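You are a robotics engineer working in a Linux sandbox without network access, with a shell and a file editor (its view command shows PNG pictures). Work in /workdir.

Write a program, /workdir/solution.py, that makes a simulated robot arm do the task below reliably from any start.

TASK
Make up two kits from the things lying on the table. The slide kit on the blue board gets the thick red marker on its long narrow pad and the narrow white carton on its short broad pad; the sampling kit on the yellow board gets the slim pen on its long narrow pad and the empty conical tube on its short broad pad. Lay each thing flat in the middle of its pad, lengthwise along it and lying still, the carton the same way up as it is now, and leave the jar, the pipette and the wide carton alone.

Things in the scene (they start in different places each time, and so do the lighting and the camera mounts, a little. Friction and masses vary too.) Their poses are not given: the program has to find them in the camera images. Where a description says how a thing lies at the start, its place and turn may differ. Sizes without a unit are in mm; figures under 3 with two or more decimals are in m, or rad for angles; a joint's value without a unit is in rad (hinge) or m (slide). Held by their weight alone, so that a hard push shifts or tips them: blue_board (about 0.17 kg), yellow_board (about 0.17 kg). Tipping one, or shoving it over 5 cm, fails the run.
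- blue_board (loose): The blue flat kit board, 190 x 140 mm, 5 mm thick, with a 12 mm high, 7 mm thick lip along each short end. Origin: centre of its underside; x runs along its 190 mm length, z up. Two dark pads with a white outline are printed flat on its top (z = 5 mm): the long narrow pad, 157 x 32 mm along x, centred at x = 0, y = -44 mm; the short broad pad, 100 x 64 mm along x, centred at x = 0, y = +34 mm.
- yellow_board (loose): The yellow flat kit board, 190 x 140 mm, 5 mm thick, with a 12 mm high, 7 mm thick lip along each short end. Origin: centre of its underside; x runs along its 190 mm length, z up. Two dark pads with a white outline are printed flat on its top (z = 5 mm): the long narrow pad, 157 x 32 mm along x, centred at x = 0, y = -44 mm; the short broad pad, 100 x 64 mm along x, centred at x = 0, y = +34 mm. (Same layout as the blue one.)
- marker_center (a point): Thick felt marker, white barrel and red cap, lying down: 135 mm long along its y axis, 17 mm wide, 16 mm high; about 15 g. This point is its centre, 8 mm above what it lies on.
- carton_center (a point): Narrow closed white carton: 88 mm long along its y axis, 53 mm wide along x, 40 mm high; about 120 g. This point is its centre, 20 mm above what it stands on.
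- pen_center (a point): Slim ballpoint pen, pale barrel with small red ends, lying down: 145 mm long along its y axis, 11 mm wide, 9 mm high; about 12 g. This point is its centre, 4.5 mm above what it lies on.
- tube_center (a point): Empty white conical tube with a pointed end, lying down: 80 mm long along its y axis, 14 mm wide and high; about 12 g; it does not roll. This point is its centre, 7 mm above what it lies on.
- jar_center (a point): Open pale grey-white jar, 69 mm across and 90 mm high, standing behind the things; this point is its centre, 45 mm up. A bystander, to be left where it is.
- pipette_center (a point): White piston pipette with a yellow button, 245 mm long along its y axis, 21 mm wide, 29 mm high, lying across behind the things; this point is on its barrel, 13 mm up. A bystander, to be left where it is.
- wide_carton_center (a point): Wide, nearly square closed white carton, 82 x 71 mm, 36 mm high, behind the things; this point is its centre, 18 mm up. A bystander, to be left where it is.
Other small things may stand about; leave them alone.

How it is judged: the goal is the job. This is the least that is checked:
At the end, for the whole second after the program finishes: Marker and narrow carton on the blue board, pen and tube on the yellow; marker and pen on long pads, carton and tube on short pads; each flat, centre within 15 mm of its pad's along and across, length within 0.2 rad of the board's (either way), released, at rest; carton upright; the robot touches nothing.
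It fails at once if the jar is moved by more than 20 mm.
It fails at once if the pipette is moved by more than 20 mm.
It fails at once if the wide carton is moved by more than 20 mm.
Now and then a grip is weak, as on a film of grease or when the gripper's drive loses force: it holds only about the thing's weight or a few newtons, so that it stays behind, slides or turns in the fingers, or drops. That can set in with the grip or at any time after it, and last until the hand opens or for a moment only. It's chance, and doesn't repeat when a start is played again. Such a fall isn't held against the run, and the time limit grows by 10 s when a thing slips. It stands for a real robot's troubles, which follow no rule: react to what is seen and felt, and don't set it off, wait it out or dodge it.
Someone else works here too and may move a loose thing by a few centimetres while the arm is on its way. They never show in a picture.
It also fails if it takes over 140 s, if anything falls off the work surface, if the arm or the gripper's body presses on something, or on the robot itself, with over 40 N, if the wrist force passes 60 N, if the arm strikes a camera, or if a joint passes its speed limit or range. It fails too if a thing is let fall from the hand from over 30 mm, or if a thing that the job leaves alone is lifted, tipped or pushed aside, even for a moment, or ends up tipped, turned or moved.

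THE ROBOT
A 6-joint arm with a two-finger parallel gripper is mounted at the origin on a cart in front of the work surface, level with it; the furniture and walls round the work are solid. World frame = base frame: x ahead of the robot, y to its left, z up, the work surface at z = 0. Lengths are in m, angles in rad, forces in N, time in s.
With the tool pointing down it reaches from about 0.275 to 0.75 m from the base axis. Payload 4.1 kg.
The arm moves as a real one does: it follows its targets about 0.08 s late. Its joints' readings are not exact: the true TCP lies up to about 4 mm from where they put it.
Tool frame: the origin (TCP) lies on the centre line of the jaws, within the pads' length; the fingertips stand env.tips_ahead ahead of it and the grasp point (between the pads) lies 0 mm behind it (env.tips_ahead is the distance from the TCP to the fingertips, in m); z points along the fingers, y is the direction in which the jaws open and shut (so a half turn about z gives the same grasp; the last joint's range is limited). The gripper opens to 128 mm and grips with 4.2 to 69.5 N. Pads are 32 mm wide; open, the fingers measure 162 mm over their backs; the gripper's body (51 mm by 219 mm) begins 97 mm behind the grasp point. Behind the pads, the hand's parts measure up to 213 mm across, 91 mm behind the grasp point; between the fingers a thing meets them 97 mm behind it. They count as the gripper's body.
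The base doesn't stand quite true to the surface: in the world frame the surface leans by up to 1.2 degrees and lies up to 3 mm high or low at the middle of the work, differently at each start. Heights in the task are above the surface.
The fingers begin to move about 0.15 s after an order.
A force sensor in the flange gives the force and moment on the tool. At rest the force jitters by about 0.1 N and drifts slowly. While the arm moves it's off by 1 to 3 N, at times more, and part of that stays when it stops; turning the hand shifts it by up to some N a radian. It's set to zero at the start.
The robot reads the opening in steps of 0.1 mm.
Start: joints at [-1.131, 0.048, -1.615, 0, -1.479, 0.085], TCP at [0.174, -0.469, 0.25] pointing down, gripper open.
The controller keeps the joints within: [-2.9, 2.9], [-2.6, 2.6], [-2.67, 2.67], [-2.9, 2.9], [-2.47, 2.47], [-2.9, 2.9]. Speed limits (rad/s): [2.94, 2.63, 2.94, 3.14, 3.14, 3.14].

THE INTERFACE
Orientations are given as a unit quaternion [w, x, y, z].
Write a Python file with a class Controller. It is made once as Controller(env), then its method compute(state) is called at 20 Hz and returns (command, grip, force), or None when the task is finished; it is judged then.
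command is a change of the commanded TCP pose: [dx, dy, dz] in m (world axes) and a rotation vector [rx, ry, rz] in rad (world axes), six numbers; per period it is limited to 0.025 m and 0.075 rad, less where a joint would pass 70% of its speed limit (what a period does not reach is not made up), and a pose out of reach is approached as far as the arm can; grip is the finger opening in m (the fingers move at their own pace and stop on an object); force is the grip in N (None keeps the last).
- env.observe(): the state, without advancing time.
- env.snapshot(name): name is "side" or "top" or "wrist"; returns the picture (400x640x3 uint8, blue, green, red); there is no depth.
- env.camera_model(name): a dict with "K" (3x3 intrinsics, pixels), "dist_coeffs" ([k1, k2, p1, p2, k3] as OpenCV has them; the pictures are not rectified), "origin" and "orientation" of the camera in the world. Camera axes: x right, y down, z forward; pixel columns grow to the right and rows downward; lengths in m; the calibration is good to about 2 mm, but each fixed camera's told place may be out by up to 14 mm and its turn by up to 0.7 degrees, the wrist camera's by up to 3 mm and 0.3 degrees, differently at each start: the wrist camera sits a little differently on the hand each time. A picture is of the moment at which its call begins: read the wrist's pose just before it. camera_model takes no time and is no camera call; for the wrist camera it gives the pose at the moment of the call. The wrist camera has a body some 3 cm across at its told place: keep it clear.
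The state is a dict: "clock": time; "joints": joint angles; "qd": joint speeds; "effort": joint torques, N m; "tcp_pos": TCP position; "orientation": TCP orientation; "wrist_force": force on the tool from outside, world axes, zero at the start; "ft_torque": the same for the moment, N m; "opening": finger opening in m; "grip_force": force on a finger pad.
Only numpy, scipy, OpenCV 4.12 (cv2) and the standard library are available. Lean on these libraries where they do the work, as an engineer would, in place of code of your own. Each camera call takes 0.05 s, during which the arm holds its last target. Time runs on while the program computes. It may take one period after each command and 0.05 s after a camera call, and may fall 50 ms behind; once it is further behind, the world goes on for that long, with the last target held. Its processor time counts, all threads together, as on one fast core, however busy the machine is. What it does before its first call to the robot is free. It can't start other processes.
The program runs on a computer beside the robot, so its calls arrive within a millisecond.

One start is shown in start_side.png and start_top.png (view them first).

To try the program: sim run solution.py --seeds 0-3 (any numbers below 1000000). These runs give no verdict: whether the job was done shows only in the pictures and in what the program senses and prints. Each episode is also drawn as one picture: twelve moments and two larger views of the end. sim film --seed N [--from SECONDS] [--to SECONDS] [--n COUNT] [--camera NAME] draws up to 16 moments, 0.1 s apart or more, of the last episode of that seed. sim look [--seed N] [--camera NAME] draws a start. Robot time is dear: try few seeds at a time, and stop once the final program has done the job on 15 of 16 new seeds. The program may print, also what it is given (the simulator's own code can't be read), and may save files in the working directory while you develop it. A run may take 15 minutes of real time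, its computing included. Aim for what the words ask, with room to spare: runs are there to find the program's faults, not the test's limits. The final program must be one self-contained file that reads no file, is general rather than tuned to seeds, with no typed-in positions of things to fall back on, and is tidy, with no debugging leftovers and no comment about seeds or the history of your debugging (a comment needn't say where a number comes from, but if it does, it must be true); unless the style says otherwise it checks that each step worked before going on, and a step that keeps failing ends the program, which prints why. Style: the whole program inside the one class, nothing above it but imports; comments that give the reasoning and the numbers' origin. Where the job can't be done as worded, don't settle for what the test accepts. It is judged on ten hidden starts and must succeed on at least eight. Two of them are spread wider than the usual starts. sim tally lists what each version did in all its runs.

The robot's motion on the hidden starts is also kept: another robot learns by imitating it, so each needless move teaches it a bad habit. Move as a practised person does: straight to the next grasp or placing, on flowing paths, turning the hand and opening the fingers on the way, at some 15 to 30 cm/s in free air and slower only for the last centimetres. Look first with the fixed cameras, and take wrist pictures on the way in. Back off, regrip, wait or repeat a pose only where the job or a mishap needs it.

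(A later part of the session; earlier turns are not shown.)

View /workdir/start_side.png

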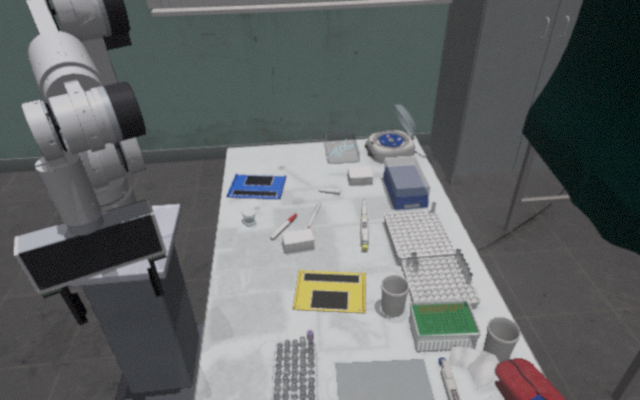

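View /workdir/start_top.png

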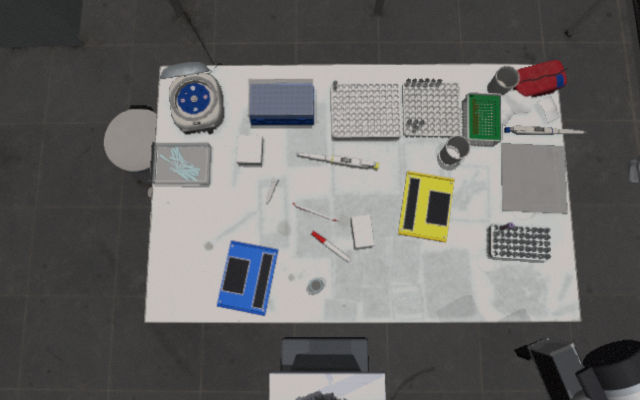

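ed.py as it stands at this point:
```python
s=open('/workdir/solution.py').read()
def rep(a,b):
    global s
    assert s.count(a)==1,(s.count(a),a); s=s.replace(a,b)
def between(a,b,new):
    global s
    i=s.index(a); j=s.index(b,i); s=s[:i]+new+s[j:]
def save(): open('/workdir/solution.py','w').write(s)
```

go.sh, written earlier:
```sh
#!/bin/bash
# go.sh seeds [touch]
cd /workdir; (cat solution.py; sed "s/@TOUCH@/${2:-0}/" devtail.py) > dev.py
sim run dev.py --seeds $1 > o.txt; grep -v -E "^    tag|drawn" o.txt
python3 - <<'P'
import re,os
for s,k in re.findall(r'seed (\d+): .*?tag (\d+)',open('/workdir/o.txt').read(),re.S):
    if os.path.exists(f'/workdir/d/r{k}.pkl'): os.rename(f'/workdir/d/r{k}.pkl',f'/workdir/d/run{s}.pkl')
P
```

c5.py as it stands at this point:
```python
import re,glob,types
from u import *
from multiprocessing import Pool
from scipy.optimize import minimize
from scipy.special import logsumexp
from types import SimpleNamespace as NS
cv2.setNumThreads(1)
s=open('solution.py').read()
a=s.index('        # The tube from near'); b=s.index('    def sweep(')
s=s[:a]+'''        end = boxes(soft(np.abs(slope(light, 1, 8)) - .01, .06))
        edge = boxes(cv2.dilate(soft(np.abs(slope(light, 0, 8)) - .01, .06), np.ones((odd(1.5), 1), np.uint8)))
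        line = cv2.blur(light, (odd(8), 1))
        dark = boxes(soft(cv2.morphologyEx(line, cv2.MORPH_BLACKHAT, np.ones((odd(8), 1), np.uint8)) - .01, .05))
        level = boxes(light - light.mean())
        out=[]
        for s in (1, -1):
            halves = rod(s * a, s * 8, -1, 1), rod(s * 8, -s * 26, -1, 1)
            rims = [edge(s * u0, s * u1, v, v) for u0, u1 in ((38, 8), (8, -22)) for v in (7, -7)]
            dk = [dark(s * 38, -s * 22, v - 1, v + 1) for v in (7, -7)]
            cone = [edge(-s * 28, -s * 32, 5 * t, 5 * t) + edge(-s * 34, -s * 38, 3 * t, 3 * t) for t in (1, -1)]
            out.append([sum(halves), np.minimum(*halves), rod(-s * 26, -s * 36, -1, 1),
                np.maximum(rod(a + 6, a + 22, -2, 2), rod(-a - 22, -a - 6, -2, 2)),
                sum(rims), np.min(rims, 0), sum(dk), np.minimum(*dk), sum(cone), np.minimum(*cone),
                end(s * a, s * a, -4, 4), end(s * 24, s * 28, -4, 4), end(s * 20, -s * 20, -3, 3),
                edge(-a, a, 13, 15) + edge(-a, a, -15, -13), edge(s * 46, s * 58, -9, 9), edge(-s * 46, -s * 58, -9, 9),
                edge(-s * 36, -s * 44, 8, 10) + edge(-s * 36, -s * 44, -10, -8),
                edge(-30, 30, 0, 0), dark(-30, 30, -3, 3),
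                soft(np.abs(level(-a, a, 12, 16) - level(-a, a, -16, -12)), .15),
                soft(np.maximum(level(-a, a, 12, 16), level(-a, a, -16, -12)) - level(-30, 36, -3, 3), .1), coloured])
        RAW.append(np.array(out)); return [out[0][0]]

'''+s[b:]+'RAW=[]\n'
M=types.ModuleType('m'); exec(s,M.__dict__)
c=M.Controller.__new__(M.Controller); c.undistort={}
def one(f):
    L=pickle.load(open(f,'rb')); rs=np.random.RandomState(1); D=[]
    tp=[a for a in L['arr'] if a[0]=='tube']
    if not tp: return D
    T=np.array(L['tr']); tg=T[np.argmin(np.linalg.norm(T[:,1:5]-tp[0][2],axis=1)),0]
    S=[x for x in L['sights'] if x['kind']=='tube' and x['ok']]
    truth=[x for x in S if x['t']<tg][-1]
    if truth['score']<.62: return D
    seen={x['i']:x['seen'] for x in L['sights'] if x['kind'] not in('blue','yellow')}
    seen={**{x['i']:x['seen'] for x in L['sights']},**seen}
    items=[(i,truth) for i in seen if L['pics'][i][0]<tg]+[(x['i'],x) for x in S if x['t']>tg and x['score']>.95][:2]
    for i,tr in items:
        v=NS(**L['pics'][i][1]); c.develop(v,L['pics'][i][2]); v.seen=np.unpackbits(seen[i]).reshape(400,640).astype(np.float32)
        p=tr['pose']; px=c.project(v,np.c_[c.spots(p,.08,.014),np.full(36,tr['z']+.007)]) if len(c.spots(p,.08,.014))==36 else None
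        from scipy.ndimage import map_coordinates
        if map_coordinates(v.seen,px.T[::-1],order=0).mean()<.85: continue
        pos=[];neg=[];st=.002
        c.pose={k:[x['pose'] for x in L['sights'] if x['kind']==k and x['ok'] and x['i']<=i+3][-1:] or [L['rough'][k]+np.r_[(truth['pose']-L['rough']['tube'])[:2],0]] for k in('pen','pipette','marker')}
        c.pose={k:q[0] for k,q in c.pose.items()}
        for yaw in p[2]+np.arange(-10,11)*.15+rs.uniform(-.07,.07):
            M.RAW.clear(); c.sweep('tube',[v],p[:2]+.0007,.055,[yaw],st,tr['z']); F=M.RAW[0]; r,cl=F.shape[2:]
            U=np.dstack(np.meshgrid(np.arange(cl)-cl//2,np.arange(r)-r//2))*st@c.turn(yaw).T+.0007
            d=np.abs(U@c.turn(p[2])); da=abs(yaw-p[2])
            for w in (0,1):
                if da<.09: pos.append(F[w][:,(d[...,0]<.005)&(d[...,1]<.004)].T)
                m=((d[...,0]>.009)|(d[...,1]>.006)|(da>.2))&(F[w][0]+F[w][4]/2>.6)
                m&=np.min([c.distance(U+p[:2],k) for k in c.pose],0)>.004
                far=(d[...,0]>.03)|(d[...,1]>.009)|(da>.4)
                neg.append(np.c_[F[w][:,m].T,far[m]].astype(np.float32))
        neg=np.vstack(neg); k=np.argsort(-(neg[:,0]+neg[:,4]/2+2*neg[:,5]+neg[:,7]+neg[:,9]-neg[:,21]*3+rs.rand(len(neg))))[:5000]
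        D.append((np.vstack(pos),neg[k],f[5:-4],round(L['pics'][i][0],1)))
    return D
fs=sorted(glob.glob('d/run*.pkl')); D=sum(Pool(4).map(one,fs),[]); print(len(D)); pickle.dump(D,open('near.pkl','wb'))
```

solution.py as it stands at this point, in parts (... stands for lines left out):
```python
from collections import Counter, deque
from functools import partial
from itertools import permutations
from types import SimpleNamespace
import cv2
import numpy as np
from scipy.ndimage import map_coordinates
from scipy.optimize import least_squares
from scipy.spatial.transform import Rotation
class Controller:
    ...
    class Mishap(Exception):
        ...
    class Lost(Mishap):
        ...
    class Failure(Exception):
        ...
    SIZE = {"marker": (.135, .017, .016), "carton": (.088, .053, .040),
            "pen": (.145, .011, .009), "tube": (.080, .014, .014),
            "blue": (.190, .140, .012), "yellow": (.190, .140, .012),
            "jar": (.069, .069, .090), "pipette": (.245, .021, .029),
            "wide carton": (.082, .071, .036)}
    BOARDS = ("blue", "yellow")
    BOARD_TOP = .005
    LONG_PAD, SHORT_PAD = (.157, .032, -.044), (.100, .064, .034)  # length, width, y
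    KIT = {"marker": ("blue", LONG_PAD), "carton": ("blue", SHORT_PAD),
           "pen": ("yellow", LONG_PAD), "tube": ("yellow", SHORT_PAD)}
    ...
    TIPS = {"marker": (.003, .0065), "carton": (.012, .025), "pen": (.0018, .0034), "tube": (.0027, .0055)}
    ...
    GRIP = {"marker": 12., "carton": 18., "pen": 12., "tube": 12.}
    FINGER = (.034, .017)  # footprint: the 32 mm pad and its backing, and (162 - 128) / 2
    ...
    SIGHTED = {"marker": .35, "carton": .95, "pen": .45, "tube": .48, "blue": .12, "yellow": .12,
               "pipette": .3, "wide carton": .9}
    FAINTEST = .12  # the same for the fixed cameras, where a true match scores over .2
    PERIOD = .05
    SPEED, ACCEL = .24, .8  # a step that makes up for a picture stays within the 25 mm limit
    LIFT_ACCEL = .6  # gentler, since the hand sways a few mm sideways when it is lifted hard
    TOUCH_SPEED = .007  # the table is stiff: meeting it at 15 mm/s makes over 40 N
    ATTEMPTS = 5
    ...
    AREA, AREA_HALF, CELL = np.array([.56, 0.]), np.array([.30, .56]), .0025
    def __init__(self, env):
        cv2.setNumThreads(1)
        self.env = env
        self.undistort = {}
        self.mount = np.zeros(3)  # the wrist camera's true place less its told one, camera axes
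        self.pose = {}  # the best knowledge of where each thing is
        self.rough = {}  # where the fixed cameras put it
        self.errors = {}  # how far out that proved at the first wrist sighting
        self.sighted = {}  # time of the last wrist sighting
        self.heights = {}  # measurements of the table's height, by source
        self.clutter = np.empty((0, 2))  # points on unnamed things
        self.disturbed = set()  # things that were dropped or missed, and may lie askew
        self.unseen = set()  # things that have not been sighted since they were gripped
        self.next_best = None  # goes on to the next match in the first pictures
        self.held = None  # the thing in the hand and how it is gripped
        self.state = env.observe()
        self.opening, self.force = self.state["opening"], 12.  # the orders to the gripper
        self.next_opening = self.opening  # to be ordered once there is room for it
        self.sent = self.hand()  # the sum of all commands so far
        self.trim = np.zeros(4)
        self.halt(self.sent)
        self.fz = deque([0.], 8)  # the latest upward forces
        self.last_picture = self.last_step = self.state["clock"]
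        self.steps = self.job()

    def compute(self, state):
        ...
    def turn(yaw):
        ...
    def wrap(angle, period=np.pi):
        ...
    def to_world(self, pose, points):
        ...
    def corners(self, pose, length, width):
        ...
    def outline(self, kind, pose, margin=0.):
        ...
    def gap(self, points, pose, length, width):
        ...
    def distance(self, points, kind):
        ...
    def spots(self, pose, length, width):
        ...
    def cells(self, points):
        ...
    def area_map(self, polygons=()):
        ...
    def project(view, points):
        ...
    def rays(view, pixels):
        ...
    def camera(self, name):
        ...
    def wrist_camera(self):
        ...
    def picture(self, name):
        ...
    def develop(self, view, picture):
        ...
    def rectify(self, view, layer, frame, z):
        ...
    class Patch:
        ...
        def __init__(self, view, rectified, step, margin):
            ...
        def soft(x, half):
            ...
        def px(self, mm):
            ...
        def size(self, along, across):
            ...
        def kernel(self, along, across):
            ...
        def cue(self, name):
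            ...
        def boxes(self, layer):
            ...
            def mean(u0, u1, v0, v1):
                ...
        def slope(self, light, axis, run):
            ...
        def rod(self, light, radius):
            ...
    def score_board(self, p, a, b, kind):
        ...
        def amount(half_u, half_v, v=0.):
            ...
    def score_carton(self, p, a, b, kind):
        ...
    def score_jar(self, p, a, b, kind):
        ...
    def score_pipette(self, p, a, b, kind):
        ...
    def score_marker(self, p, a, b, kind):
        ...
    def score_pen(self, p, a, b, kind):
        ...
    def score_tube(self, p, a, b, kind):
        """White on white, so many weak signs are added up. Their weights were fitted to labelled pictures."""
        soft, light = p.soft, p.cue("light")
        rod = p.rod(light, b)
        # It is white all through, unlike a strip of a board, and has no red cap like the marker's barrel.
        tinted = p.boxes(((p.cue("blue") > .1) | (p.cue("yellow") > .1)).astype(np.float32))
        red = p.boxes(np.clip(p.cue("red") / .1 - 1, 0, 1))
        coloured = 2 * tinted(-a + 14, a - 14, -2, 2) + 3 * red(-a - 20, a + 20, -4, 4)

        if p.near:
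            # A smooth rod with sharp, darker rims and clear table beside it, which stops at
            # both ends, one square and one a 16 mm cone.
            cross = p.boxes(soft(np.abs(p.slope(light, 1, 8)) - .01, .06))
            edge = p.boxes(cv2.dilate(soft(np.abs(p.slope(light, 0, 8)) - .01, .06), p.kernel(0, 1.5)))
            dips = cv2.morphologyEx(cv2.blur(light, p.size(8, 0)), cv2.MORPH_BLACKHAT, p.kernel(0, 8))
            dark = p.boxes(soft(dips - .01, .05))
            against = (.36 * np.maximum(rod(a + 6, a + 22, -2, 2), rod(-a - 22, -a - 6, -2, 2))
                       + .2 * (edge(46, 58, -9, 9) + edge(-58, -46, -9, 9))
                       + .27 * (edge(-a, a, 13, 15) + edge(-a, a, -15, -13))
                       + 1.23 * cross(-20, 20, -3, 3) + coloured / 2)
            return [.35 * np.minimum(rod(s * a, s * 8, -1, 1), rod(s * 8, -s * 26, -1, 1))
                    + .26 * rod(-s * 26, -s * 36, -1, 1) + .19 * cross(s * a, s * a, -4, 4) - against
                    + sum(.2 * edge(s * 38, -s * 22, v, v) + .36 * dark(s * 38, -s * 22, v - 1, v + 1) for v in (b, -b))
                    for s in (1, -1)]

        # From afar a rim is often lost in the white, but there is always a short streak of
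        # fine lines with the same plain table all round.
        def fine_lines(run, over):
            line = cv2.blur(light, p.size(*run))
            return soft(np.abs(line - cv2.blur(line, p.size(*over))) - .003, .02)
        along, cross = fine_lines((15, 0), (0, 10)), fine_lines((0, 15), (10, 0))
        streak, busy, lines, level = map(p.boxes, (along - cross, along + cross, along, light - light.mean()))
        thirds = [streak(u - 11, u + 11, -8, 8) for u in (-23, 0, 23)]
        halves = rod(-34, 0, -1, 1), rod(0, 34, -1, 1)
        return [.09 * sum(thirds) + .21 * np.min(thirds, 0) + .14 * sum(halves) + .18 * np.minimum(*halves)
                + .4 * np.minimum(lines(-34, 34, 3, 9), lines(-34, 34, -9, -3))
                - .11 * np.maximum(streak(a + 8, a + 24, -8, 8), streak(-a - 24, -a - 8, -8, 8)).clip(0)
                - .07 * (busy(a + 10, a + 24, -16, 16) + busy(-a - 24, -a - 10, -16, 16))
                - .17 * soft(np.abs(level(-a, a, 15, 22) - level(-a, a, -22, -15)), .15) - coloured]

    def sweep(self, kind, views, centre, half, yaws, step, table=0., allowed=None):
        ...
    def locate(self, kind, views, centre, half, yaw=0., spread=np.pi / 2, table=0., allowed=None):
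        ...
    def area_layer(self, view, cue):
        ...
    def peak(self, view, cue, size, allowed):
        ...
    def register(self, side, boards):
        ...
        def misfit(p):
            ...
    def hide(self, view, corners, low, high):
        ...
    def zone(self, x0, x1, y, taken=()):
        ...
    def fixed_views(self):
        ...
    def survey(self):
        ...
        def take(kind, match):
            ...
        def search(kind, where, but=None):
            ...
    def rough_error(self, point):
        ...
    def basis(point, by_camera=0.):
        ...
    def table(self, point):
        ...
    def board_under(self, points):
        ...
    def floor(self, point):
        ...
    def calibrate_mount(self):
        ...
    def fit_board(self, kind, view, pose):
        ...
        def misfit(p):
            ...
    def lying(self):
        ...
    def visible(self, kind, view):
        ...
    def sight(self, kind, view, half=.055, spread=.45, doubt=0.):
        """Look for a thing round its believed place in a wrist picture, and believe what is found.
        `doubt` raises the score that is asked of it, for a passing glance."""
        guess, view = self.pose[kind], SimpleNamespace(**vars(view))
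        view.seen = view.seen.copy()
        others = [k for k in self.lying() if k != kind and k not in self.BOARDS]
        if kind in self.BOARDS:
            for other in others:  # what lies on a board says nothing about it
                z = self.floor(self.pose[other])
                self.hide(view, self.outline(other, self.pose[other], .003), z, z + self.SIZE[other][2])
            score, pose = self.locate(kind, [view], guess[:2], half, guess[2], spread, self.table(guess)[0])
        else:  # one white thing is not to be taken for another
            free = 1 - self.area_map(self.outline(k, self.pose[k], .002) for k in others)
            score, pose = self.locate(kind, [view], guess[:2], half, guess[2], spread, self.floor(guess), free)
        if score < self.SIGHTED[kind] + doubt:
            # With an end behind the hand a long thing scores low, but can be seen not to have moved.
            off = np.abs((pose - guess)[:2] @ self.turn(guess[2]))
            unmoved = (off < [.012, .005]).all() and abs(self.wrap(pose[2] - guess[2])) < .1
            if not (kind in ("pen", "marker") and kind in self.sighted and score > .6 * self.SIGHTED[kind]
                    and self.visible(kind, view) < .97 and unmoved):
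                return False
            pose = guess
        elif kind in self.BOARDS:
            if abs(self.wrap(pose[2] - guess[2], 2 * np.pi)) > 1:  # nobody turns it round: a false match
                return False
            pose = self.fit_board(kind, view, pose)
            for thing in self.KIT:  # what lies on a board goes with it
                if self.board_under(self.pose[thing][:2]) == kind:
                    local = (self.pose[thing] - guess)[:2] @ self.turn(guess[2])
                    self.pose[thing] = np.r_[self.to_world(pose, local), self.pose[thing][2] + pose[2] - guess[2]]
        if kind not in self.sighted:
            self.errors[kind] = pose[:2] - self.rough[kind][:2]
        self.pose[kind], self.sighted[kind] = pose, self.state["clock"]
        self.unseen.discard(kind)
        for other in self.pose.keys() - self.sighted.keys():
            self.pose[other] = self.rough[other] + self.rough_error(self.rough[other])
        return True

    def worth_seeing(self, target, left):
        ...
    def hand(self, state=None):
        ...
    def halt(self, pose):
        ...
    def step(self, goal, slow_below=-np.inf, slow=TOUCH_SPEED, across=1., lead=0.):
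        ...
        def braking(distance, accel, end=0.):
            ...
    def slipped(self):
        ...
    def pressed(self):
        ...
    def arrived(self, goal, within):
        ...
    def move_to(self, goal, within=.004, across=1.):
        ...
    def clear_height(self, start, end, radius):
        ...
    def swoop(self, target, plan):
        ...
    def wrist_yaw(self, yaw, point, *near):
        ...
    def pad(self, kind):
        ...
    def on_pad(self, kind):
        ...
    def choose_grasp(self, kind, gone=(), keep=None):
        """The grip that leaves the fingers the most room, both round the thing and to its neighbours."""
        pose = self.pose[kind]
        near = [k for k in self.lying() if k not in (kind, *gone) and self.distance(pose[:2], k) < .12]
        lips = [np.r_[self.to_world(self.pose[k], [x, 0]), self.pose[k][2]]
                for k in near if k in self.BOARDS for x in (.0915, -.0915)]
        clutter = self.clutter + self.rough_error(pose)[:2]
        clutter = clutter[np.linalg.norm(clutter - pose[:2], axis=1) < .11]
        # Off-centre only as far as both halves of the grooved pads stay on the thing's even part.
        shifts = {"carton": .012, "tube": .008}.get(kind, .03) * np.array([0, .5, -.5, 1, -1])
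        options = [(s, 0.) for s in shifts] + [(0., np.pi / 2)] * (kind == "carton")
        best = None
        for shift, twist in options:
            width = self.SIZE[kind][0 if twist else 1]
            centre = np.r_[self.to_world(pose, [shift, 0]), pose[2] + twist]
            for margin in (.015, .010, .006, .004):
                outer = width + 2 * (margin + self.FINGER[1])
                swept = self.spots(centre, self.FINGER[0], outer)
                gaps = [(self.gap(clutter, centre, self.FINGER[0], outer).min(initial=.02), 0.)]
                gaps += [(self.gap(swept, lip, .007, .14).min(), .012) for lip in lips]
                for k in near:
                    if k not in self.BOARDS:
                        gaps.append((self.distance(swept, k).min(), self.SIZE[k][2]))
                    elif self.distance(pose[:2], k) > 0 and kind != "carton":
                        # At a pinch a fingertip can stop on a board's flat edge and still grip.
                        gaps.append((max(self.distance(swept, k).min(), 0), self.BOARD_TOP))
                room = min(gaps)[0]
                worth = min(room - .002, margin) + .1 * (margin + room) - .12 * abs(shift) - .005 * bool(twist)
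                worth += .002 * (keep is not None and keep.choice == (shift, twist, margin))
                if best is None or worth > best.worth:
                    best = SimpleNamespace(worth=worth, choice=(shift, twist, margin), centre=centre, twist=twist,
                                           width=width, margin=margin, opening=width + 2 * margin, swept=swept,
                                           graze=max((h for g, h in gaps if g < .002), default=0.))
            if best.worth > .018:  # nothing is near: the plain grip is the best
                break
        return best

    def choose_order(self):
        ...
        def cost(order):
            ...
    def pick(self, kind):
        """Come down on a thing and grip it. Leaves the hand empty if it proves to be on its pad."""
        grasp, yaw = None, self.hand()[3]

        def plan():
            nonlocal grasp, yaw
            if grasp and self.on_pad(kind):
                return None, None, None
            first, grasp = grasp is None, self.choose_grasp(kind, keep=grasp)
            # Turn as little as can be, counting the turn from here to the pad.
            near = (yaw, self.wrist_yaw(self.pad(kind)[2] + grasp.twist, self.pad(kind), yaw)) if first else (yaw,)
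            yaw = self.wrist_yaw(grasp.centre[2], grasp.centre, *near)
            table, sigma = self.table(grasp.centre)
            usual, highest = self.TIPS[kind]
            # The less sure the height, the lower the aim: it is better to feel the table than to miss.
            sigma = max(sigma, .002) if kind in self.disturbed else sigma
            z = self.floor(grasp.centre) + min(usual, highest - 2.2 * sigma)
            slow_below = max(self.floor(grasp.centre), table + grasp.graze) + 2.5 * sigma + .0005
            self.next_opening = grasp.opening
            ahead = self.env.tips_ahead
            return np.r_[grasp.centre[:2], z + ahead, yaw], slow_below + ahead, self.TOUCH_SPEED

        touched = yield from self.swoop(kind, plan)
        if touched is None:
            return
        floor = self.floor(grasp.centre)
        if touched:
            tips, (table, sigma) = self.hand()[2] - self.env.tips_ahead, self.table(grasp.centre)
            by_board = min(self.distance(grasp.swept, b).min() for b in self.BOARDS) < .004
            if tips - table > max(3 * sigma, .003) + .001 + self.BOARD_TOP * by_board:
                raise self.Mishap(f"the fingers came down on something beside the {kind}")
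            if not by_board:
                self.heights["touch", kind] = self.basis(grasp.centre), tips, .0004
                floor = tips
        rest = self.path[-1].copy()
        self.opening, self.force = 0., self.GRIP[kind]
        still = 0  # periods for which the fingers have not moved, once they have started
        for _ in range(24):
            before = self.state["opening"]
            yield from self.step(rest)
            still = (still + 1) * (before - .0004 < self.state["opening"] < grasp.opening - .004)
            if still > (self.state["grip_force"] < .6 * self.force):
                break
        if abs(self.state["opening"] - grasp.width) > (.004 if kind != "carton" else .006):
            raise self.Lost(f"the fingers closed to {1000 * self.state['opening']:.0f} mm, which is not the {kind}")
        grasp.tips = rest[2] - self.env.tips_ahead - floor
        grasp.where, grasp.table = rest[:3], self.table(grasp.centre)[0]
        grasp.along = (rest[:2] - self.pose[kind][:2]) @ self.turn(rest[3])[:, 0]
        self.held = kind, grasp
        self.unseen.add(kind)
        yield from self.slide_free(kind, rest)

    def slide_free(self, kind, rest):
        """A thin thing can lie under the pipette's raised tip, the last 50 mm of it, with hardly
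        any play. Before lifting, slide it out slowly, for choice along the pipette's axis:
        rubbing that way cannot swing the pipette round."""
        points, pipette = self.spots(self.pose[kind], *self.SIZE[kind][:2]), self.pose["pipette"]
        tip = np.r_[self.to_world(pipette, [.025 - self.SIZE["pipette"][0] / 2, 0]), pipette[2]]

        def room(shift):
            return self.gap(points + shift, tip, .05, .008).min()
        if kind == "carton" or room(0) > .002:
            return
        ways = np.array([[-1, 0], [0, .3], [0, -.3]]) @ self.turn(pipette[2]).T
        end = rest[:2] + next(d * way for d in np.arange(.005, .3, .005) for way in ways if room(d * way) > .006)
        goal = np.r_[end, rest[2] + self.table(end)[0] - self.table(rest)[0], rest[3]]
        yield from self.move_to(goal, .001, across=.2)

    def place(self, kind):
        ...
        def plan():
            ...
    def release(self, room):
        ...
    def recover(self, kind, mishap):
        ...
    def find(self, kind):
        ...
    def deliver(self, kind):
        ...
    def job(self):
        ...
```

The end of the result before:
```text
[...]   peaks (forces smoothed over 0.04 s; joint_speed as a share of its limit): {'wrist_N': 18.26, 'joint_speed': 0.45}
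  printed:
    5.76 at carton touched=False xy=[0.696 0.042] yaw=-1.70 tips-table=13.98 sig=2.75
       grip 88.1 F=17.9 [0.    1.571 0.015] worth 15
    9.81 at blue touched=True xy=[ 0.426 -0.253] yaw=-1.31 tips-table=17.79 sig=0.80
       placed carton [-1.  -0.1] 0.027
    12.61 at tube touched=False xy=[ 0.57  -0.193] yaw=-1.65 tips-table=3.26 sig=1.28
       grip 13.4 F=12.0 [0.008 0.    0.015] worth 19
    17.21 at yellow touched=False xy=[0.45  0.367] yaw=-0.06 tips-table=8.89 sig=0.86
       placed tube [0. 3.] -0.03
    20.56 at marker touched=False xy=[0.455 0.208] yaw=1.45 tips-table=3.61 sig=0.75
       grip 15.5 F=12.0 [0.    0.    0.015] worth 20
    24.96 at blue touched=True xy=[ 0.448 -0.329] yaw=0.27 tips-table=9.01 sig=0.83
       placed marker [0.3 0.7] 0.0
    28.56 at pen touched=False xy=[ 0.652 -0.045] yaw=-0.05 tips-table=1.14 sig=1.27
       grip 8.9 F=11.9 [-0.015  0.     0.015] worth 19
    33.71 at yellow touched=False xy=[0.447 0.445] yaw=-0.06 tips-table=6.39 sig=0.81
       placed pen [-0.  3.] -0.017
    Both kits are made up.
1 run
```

```bash
cd /workdir && sim film --seed 1 --from 28.4 --to 31.4 --n 12 --camera wrist
```

```text
picture: /workdir/pics/part_2_1.png
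```

View /workdir/pics/part_2_1.png

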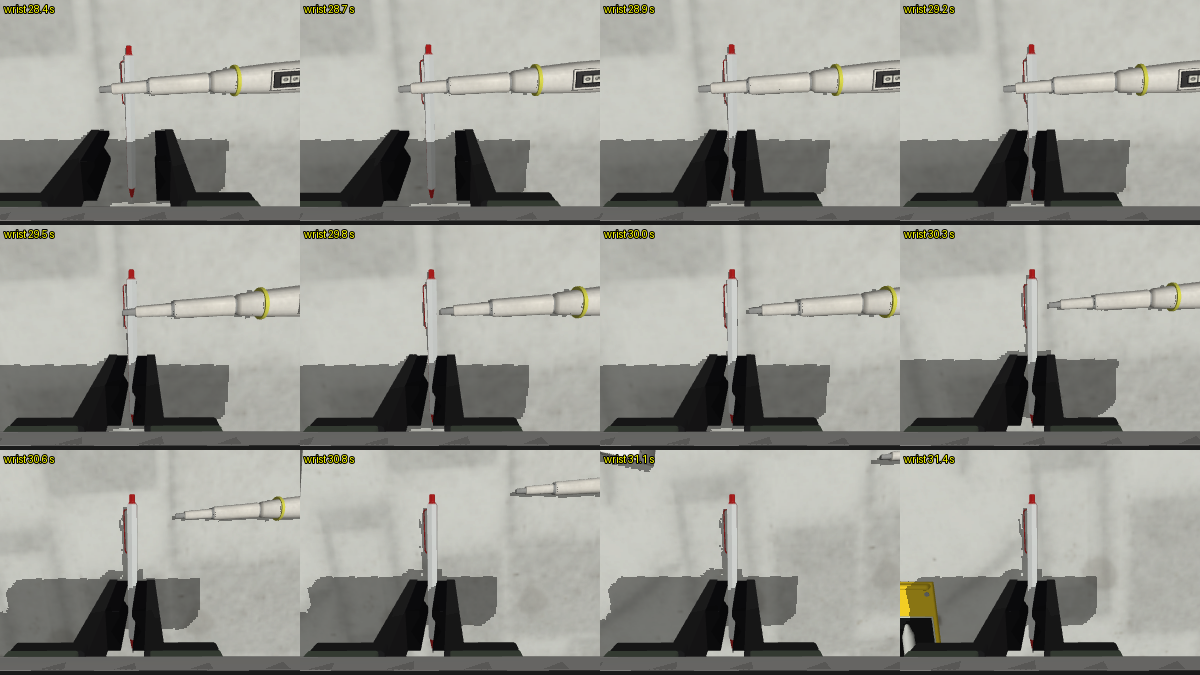

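```bash
cd /workdir && sim film --seed 1 --from 0 --to 36 --n 2 --camera top; ls -t pics | head -2; python3 -c "
import cv2,glob,os
f=max(glob.glob('pics/part*'),key=os.path.getmtime);i=cv2.imread(f);print(i.shape);cv2.imwrite('a.png',cv2.resize(i,None,fx=1.5,fy=1.5,interpolation=cv2.INTER_CUBIC))"
```

View /workdir/a.png

```text
picture: /workdir/pics/part_3_1.png
part_3_1.png
part_2_1.png
(450, 1200, 3)
```

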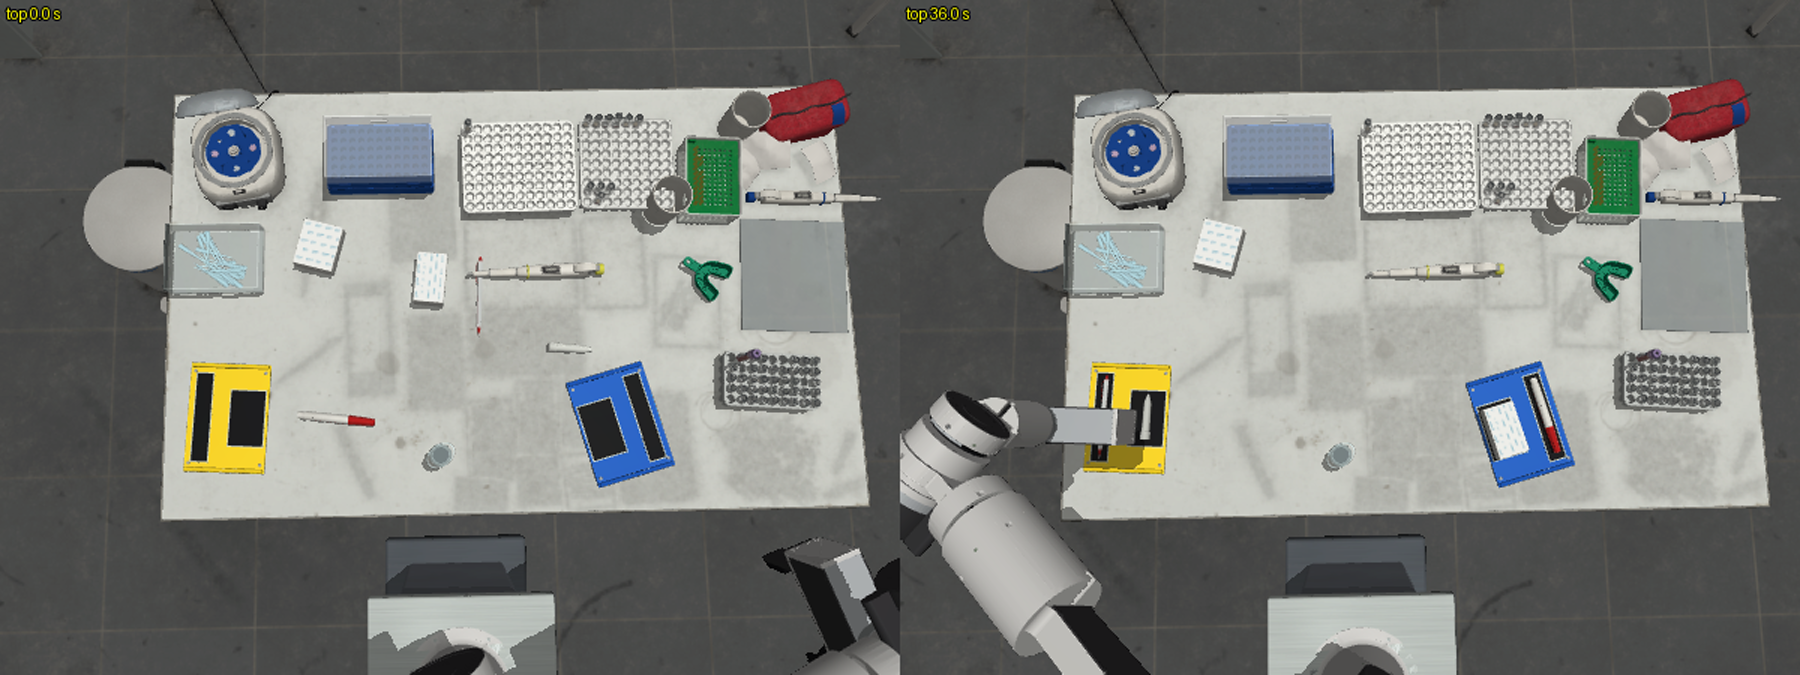

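```bash
cd /workdir && ./go.sh 150-151 0 "marker=.14,pen=.16,tube=.2"
```

```text
seed 150: ran (34.73 s, 2.28 s of it while the program computed)
  peaks (forces smoothed over 0.04 s; joint_speed as a share of its limit): {'wrist_N': 23.75, 'joint_speed': 0.47}
  printed:
    6.33 at carton touched=False xy=[0.632 0.046] yaw=-0.92 tips-table=13.45 sig=2.35
       grip 53.1 F=17.9 [0.    0.    0.015] worth 20
    9.93 at blue touched=True xy=[0.487 0.354] yaw=-0.10 tips-table=16.15 sig=1.50
       placed carton [0.5 0.2] -0.028
    13.23 at pen touched=False xy=[0.47  0.134] yaw=1.37 tips-table=1.29 sig=1.17
       grip 9.3 F=12.0 [0.    0.    0.015] worth 20
       inject drop pen [ 0.475 -0.078  0.094  0.424]
    15.7 s: the pen slipped out of the fingers
    19.38 at pen touched=True xy=[ 0.485 -0.186] yaw=-0.38 tips-table=4.77 sig=0.90
    19.9 s: the fingers closed to 4 mm, which is not the pen
    23.93 at pen touched=True xy=[ 0.484 -0.19 ] yaw=-0.38 tips-table=4.77 sig=0.90
    24.4 s: the fingers closed to 3 mm, which is not the pen
    28.48 at pen touched=True xy=[ 0.485 -0.185] yaw=-0.39 tips-table=4.76 sig=0.90
    28.9 s: the fingers closed to 7 mm, which is not the pen
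    32.98 at pen touched=True xy=[ 0.484 -0.186] yaw=-0.39 tips-table=4.76 sig=0.90
    33.4 s: the fingers closed to 7 mm, which is not the pen
    Stopping: the pen failed 5 times, in the end because the fingers closed to 7 mm, which is not the pen.
seed 151: ran (57.83 s, 1.82 s of it while the program computed)
  peaks (forces smoothed over 0.04 s; joint_speed as a share of its limit): {'wrist_N': 13.15, 'joint_speed': 0.52}
  printed:
    5.17 at carton touched=False xy=[ 0.531 -0.066] yaw=-0.32 tips-table=13.70 sig=3.11
       grip 88.0 F=18.0 [0.    1.571 0.015] worth 15
    8.18 at blue touched=True xy=[ 0.591 -0.191] yaw=-1.46 tips-table=19.10 sig=0.79
       placed carton [-0.2 -0.8] -0.0
    11.32 at marker touched=False xy=[ 0.443 -0.04 ] yaw=-1.54 tips-table=2.72 sig=1.95
       grip 14.9 F=10.8 [0.    0.    0.015] worth 20
       inject drop marker [ 0.521 -0.153  0.094 -0.72 ]
    13.4 s: the marker slipped out of the fingers
    18.57 at marker touched=False xy=[ 0.471 -0.238] yaw=-0.36 tips-table=2.74 sig=1.40
       grip 15.2 F=12.0 [0.03  0.    0.004] worth -2
    21.62 at blue touched=False xy=[ 0.568 -0.273] yaw=0.11 tips-table=8.39 sig=0.91
       placed marker [-2. -1.] 0.0
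    24.98 at pen touched=False xy=[ 0.674 -0.051] yaw=-0.89 tips-table=0.70 sig=1.53
       grip 9.4 F=12.0 [0.    0.    0.015] worth 20
       inject drop pen [ 0.5    0.218  0.089 -0.121]
    27.9 s: the pen slipped out of the fingers
    31.68 at pen touched=False xy=[0.464 0.267] yaw=0.10 tips-table=4.55 sig=0.89
       grip 9.4 F=12.0 [0.    0.    0.015] worth 20
    34.58 at yellow touched=False xy=[0.425 0.345] yaw=0.24 tips-table=4.82 sig=0.99
       placed pen [-1.  3.] -0.017
    37.83 at tube touched=False xy=[0.493 0.117] yaw=-1.06 tips-table=3.30 sig=0.69
       grip 13.4 F=12.0 [0.    0.    0.015] worth 20
       inject drop tube [ 0.491  0.118  0.043 -1.041]
    39.1 s: the tube slipped out of the fingers
    42.67 at tube touched=False xy=[0.459 0.242] yaw=0.25 tips-table=6.59 sig=0.72
    43.3 s: the fingers closed to 0 mm, which is not the tube
    47.08 at tube touched=False xy=[0.459 0.243] yaw=0.25 tips-table=6.54 sig=0.72
    47.7 s: the fingers closed to 0 mm, which is not the tube
    51.48 at tube touched=False xy=[0.459 0.243] yaw=0.25 tips-table=6.54 sig=0.72
    52.1 s: the fingers closed to 0 mm, which is not the tube
    55.92 at tube touched=False xy=[0.459 0.243] yaw=0.25 tips-table=6.55 sig=0.72
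    56.5 s: the fingers closed to 0 mm, which is not the tube
    Stopping: the tube failed 5 times, in the end because the fingers closed to 0 mm, which is not the tube.
2 run
```

```bash
cd /workdir && cat show.py; python3 show.py 150 15 24; cp a.png a1.png; python3 show.py 151 38 47; cp a.png a2.png
```

View /workdir/a1.png

View /workdir/a2.png

```text
import sys
from u import *
from solution import Controller
from types import SimpleNamespace as NS
c=Controller.__new__(Controller)
def tile(L,S,sc=.6):
    t,m,p=L['pics'][S['i']]; v=NS(**m); im=cv2.undistort(p,v.K,v.dist)
    seen=np.unpackbits(S['seen']).reshape(400,640)
    cv2.drawContours(im,cv2.findContours(1-seen,cv2.RETR_LIST,1)[0],-1,(200,0,200),1)
    k=S['kind']; z=S['z']+(0 if k in c.BOARDS else c.SIZE[k][2]*(1 if 'carton' in k else .5))
    for pose,col in ((S['guess'],(0,200,255)),(S['pose'] if S['ok'] else S['raw'],(0,200,0) if S['ok'] else (0,0,255))):
        cv2.polylines(im,[c.project(v,np.c_[c.outline(k,pose,.002),[z]*4]).round().astype(np.int32)],True,col,1 if col[1]==200 and col[2] else 2)
    im=cv2.resize(im,None,fx=sc,fy=sc,interpolation=cv2.INTER_AREA)
    cv2.putText(im,f"{L.get('n','')} {S['t']:.1f} {k} {S['score']:.2f} v{S['vis']:.2f} z{S['hand'][2]*1e3:.0f} {S['cpu']*1e3:.0f}ms",(3,232),0,.45,(0,255,255),1)
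    return im
def mosaic(ims,f='a.png',n=5):
    ims=ims+[ims[0]*0]*(-len(ims)%n); cv2.imwrite(f,np.vstack([np.hstack(ims[i:i+n]) for i in range(0,len(ims),n)]))
def run(n): L=pickle.load(open(f'd/run{n}.pkl','rb')); L['n']=n; return L
def plot(L,t0=0,t1=999,f='b.png'):
    T=np.array(L['tr']); T=T[(T[:,0]>=t0)&(T[:,0]<=t1)]; t=T[:,0]; v=np.diff(T[:,1:5],axis=0)/np.diff(t)[:,None]
    rows=[([T[:,3],T[:,7]],0,.2),([np.r_[0,np.hypot(v[:,0],v[:,1])],np.r_[0,v[:,2]],np.r_[0,v[:,3]]*.2],-.3,.35),([T[:,9],T[:,10],T[:,11]],-.005,.005),([T[:,15],T[:,17]],-5,30),([T[:,16]],0,.13)]
    im=np.full((1000,1900,3),255,np.uint8); X=(t-t[0])/(t[-1]-t[0])*1890
    for s in range(int(t[0])+1,int(t[-1])+1):
        x=int((s-t[0])/(t[-1]-t[0])*1890); cv2.line(im,(x,0),(x,1000),(225,)*3); cv2.putText(im,str(s),(x,12),0,.4,(0,0,0))
    for i,(ys,a,b) in enumerate(rows):
        y0=int(200*i+195+a/(b-a)*190); cv2.line(im,(0,y0),(1900,y0),(170,)*3)
        for y,col in zip(ys,((200,0,0),(0,0,220),(0,150,0))): cv2.polylines(im,[np.c_[X,200*i+195-(y-a)/(b-a)*190].astype(np.int32)],False,col,1,cv2.LINE_AA)
    for p in L['pics']: cv2.circle(im,(int((p[0]-t[0])/(t[-1]-t[0])*1890),205),3,(0,0,0),-1)
    cv2.imwrite(f,im)
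if __name__=='__main__':
    L=run(sys.argv[1]); a=[float(x) for x in sys.argv[2:]] or [0,999]
    mosaic([tile(L,S) for S in L['sights'] if a[0]<=S['t']<=a[1]][:40]); plot(L,*a)
```

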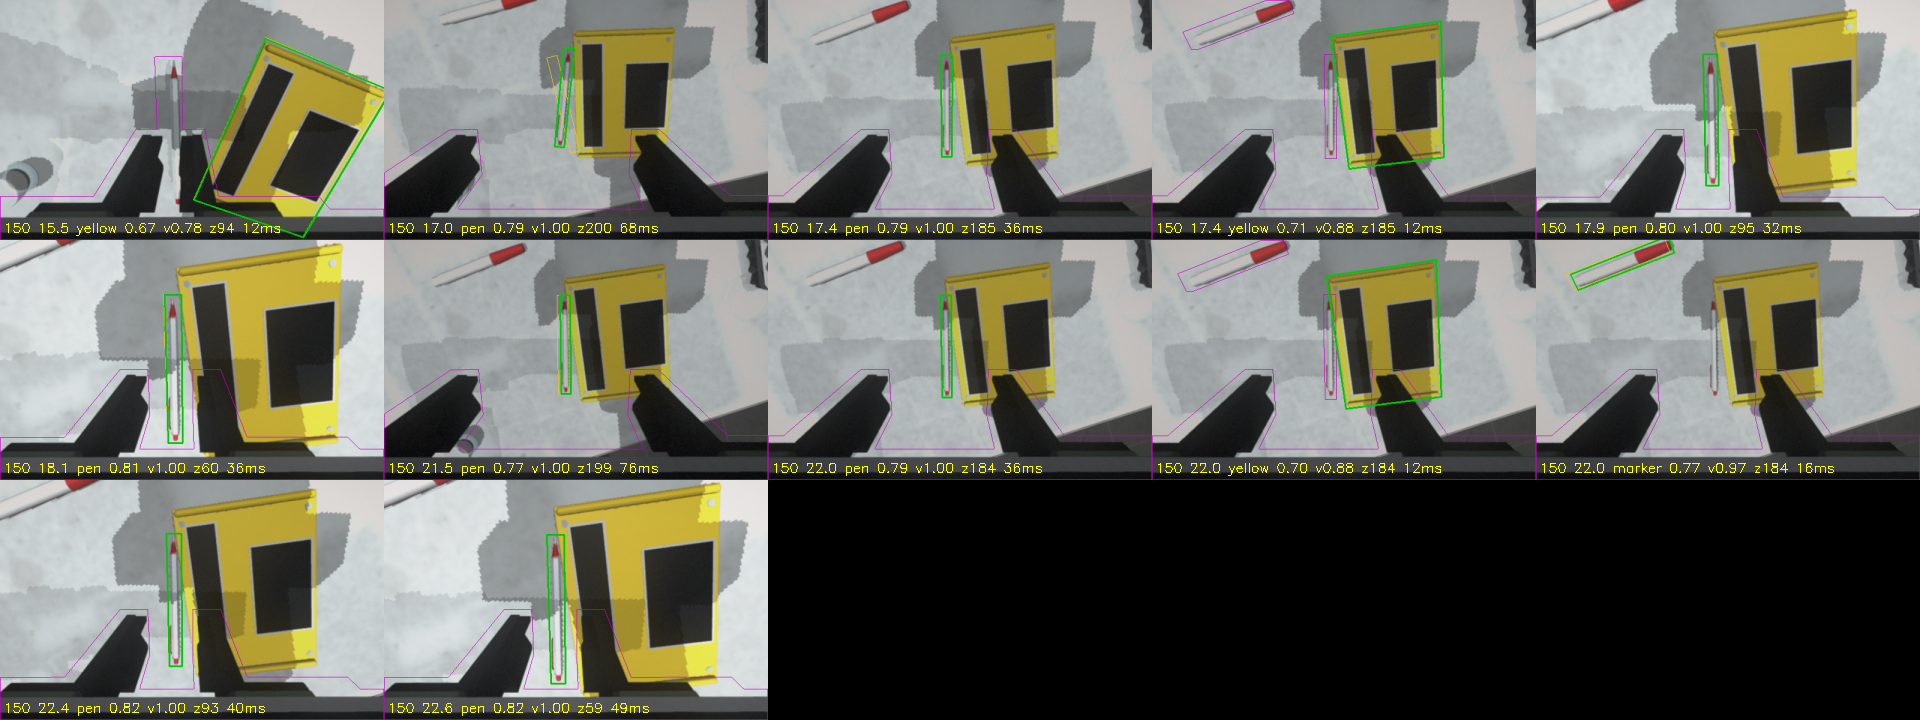

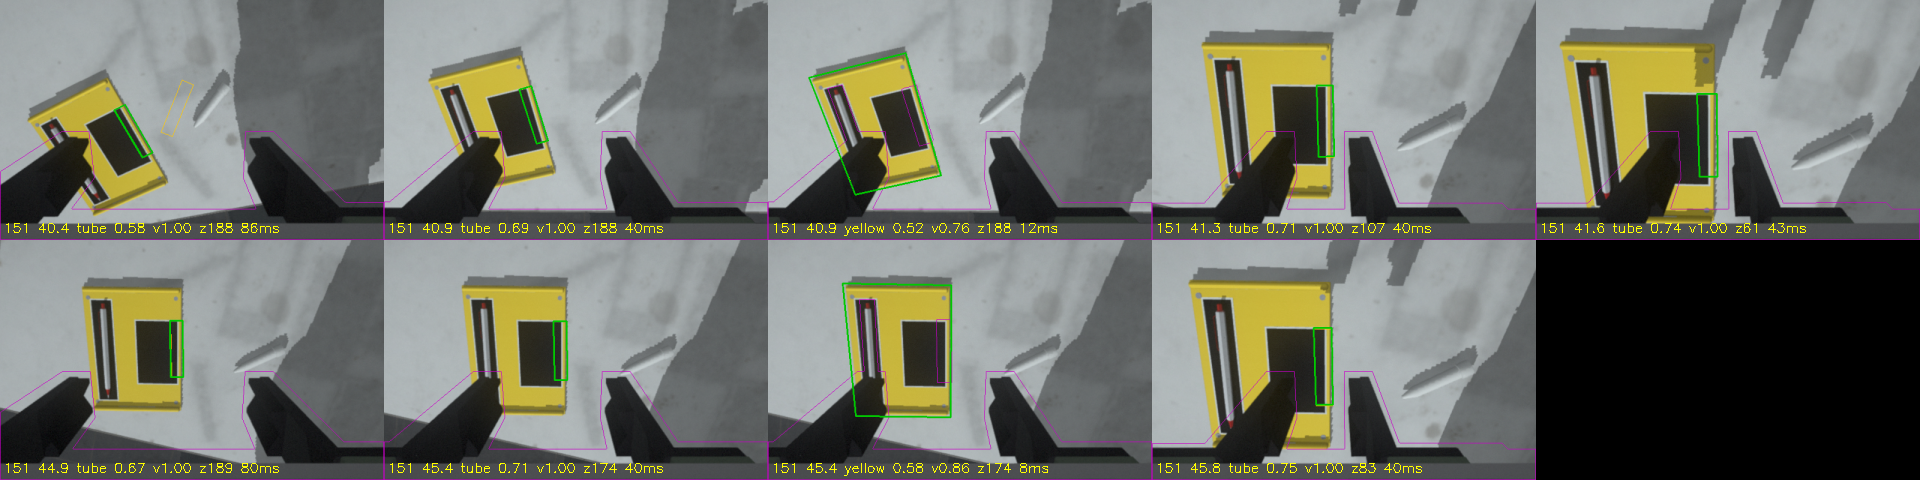

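```bash
cd /workdir && cp solution.py prev.py && cat > e.py <<'E'
from ed import *
rep('''        tinted = p.boxes(((p.cue("blue") > .1) | (p.cue("yellow") > .1)).astype(np.float32))
        red = p.boxes(np.clip(p.cue("red") / .1 - 1, 0, 1))
        coloured = 2 * tinted(-a + 14, a - 14, -2, 2) + 3 * red(-a - 20, a + 20, -4, 4)
''','''        tinted = p.boxes(((p.cue("blue") > .1) | (p.cue("yellow") > .1)).astype(np.float32))
        red = p.boxes(np.clip(p.cue("red") / .1 - 1, 0, 1))
        coloured = 2 * tinted(-a + 14, a - 14, -2, 2) + 3 * red(-a - 20, a + 20, -4, 4)
''')
rep('''            against = (.36''','''            # A pad's white outline is too thin: the dark pad shows within the rod's width.
            pad = p.boxes((cv2.dilate(light, p.kernel(0, 12)) - light > .8).astype(np.float32))
            against = (.36''')
rep('''+ 1.23 * cross(-20, 20, -3, 3) + coloured / 2)''','''+ 1.23 * cross(-20, 20, -3, 3) + coloured / 2 + 2 * pad(-22, 22, -4, 4))''')
rep('''        self.next_best = None ''','''        self.decoys = []  # outlines of matches on which the fingers met nothing
        self.next_best = None ''')
rep('''            free = 1 - self.area_map(self.outline(k, self.pose[k], .002) for k in others)
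''','''            free = 1 - self.area_map([self.outline(k, self.pose[k], .002) for k in others] + self.decoys)
''')
rep('''                floor = tips
        rest''','''                floor = tips
            elif kind != "carton" and tips - floor > self.BOARD_TOP / 2:
                floor = tips - self.BOARD_TOP
                yield from self.step_off(grasp, floor + self.TIPS[kind][0])
        rest''')
rep('''        if abs(self.state["opening"] - grasp.width) >''','''        if self.state["opening"] < .002 and kind != "pen":  # only the pen is low enough to be passed over
            self.decoys.append(self.outline(kind, self.pose[kind], .004))
        if abs(self.state["opening"] - grasp.width) >''')
rep('''        self.held = kind, grasp
''','''        self.held, self.decoys = (kind, grasp), []
''')
rep('''    def slide_free(self''','''    def step_off(self, grasp, tips):
        """The thing lies close by a board, and a fingertip has stopped on its edge. Move aside,
        that finger nudging the thing along, and sink until the tips are at the given height."""
        goal = self.path[-1].copy()
        shifts = (s * self.turn(goal[3])[:, 1] for d in np.arange(.004, .05, .002) for s in (d, -d))
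        shift = next((s for s in shifts if all(self.distance(grasp.swept + s, b).min() > .003 for b in self.BOARDS)), None)
        if shift is None:  # it lies across the edge, and so is high enough
            return
        goal[:2] += shift
        yield from self.move_to(goal, .001, across=.2)
        goal[2] = tips + self.env.tips_ahead
        for _ in range(30):
            yield from self.step(goal, slow_below=np.inf)
            if self.arrived(goal, .0005) or self.pressed():
                break
        self.halt(np.r_[goal[:2], max(goal[2], self.hand()[2] + .001 * self.pressed()), goal[3]])

    def slide_free(self''')
rep("# At a pinch a fingertip can stop on a board's flat edge and still grip.","# At a pinch a fingertip can come down on a board's flat edge and step off it.")
save()
E
python3 e.py
cat > t9.py <<'E'
import glob,pickle,numpy as np,cv2,sys
from types import SimpleNamespace as NS
import solution,prev
def mk(M):
    c=M.Controller.__new__(M.Controller); c.undistort={}; return c
A,B=mk(prev),mk(solution)
n=0;worst=[]
for f in sorted(glob.glob('d/run*.pkl')):
    L=pickle.load(open(f,'rb'))
    for S in L['sights']:
        if S['kind']!='tube' or 'args' not in S: continue
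        t,m,p=L['pics'][S['i']]; v=NS(**m); B.undistort={}; B.develop(v,p); v.seen=np.unpackbits(S['seen']).reshape(400,640).astype(np.float32)
        a=A.locate('tube',[v],*S['args']); b=B.locate('tube',[v],*S['args']); n+=1
        if a[0]-b[0]>.02: print(f,round(S['t'],1),round(a[0],2),round(b[0],2),(1e3*(a[1]-b[1])[:2]).round(), b[1].round(3))
print(n)
E
OMP_NUM_THREADS=1 python3 t9.py
```

```text
d/run14.pkl 41.8 0.55 0.27 [ 2. 12.] [0.589 0.161 6.313]
d/run151.pkl 40.9 0.69 0.42 [47. 27.] [0.411 0.215 3.339]
d/run151.pkl 41.3 0.71 0.48 [46. 26.] [0.413 0.216 3.301]
d/run151.pkl 41.6 0.74 0.59 [31. 23.] [0.428 0.22  3.331]
d/run151.pkl 44.9 0.67 0.57 [-17. 126.] [0.475 0.117 2.248]
d/run151.pkl 45.4 0.71 0.41 [48. 27.] [0.409 0.216 6.479]
d/run151.pkl 45.8 0.75 0.52 [45. 27.] [0.414 0.217 3.302]
d/run151.pkl 49.3 0.71 0.58 [-17. 126.] [0.474 0.117 2.22 ]
d/run151.pkl 49.8 0.72 0.38 [46. 27.] [0.411 0.217 3.309]
d/run151.pkl 50.2 0.72 0.52 [45. 27.] [0.414 0.217 3.302]
d/run151.pkl 53.7 0.72 0.58 [-16. 125.] [0.474 0.118 2.219]
d/run151.pkl 54.2 0.68 0.43 [48. 27.] [0.41  0.217 0.22 ]
d/run151.pkl 54.6 0.7 0.48 [44. 26.] [0.415 0.217 3.301]
207
```

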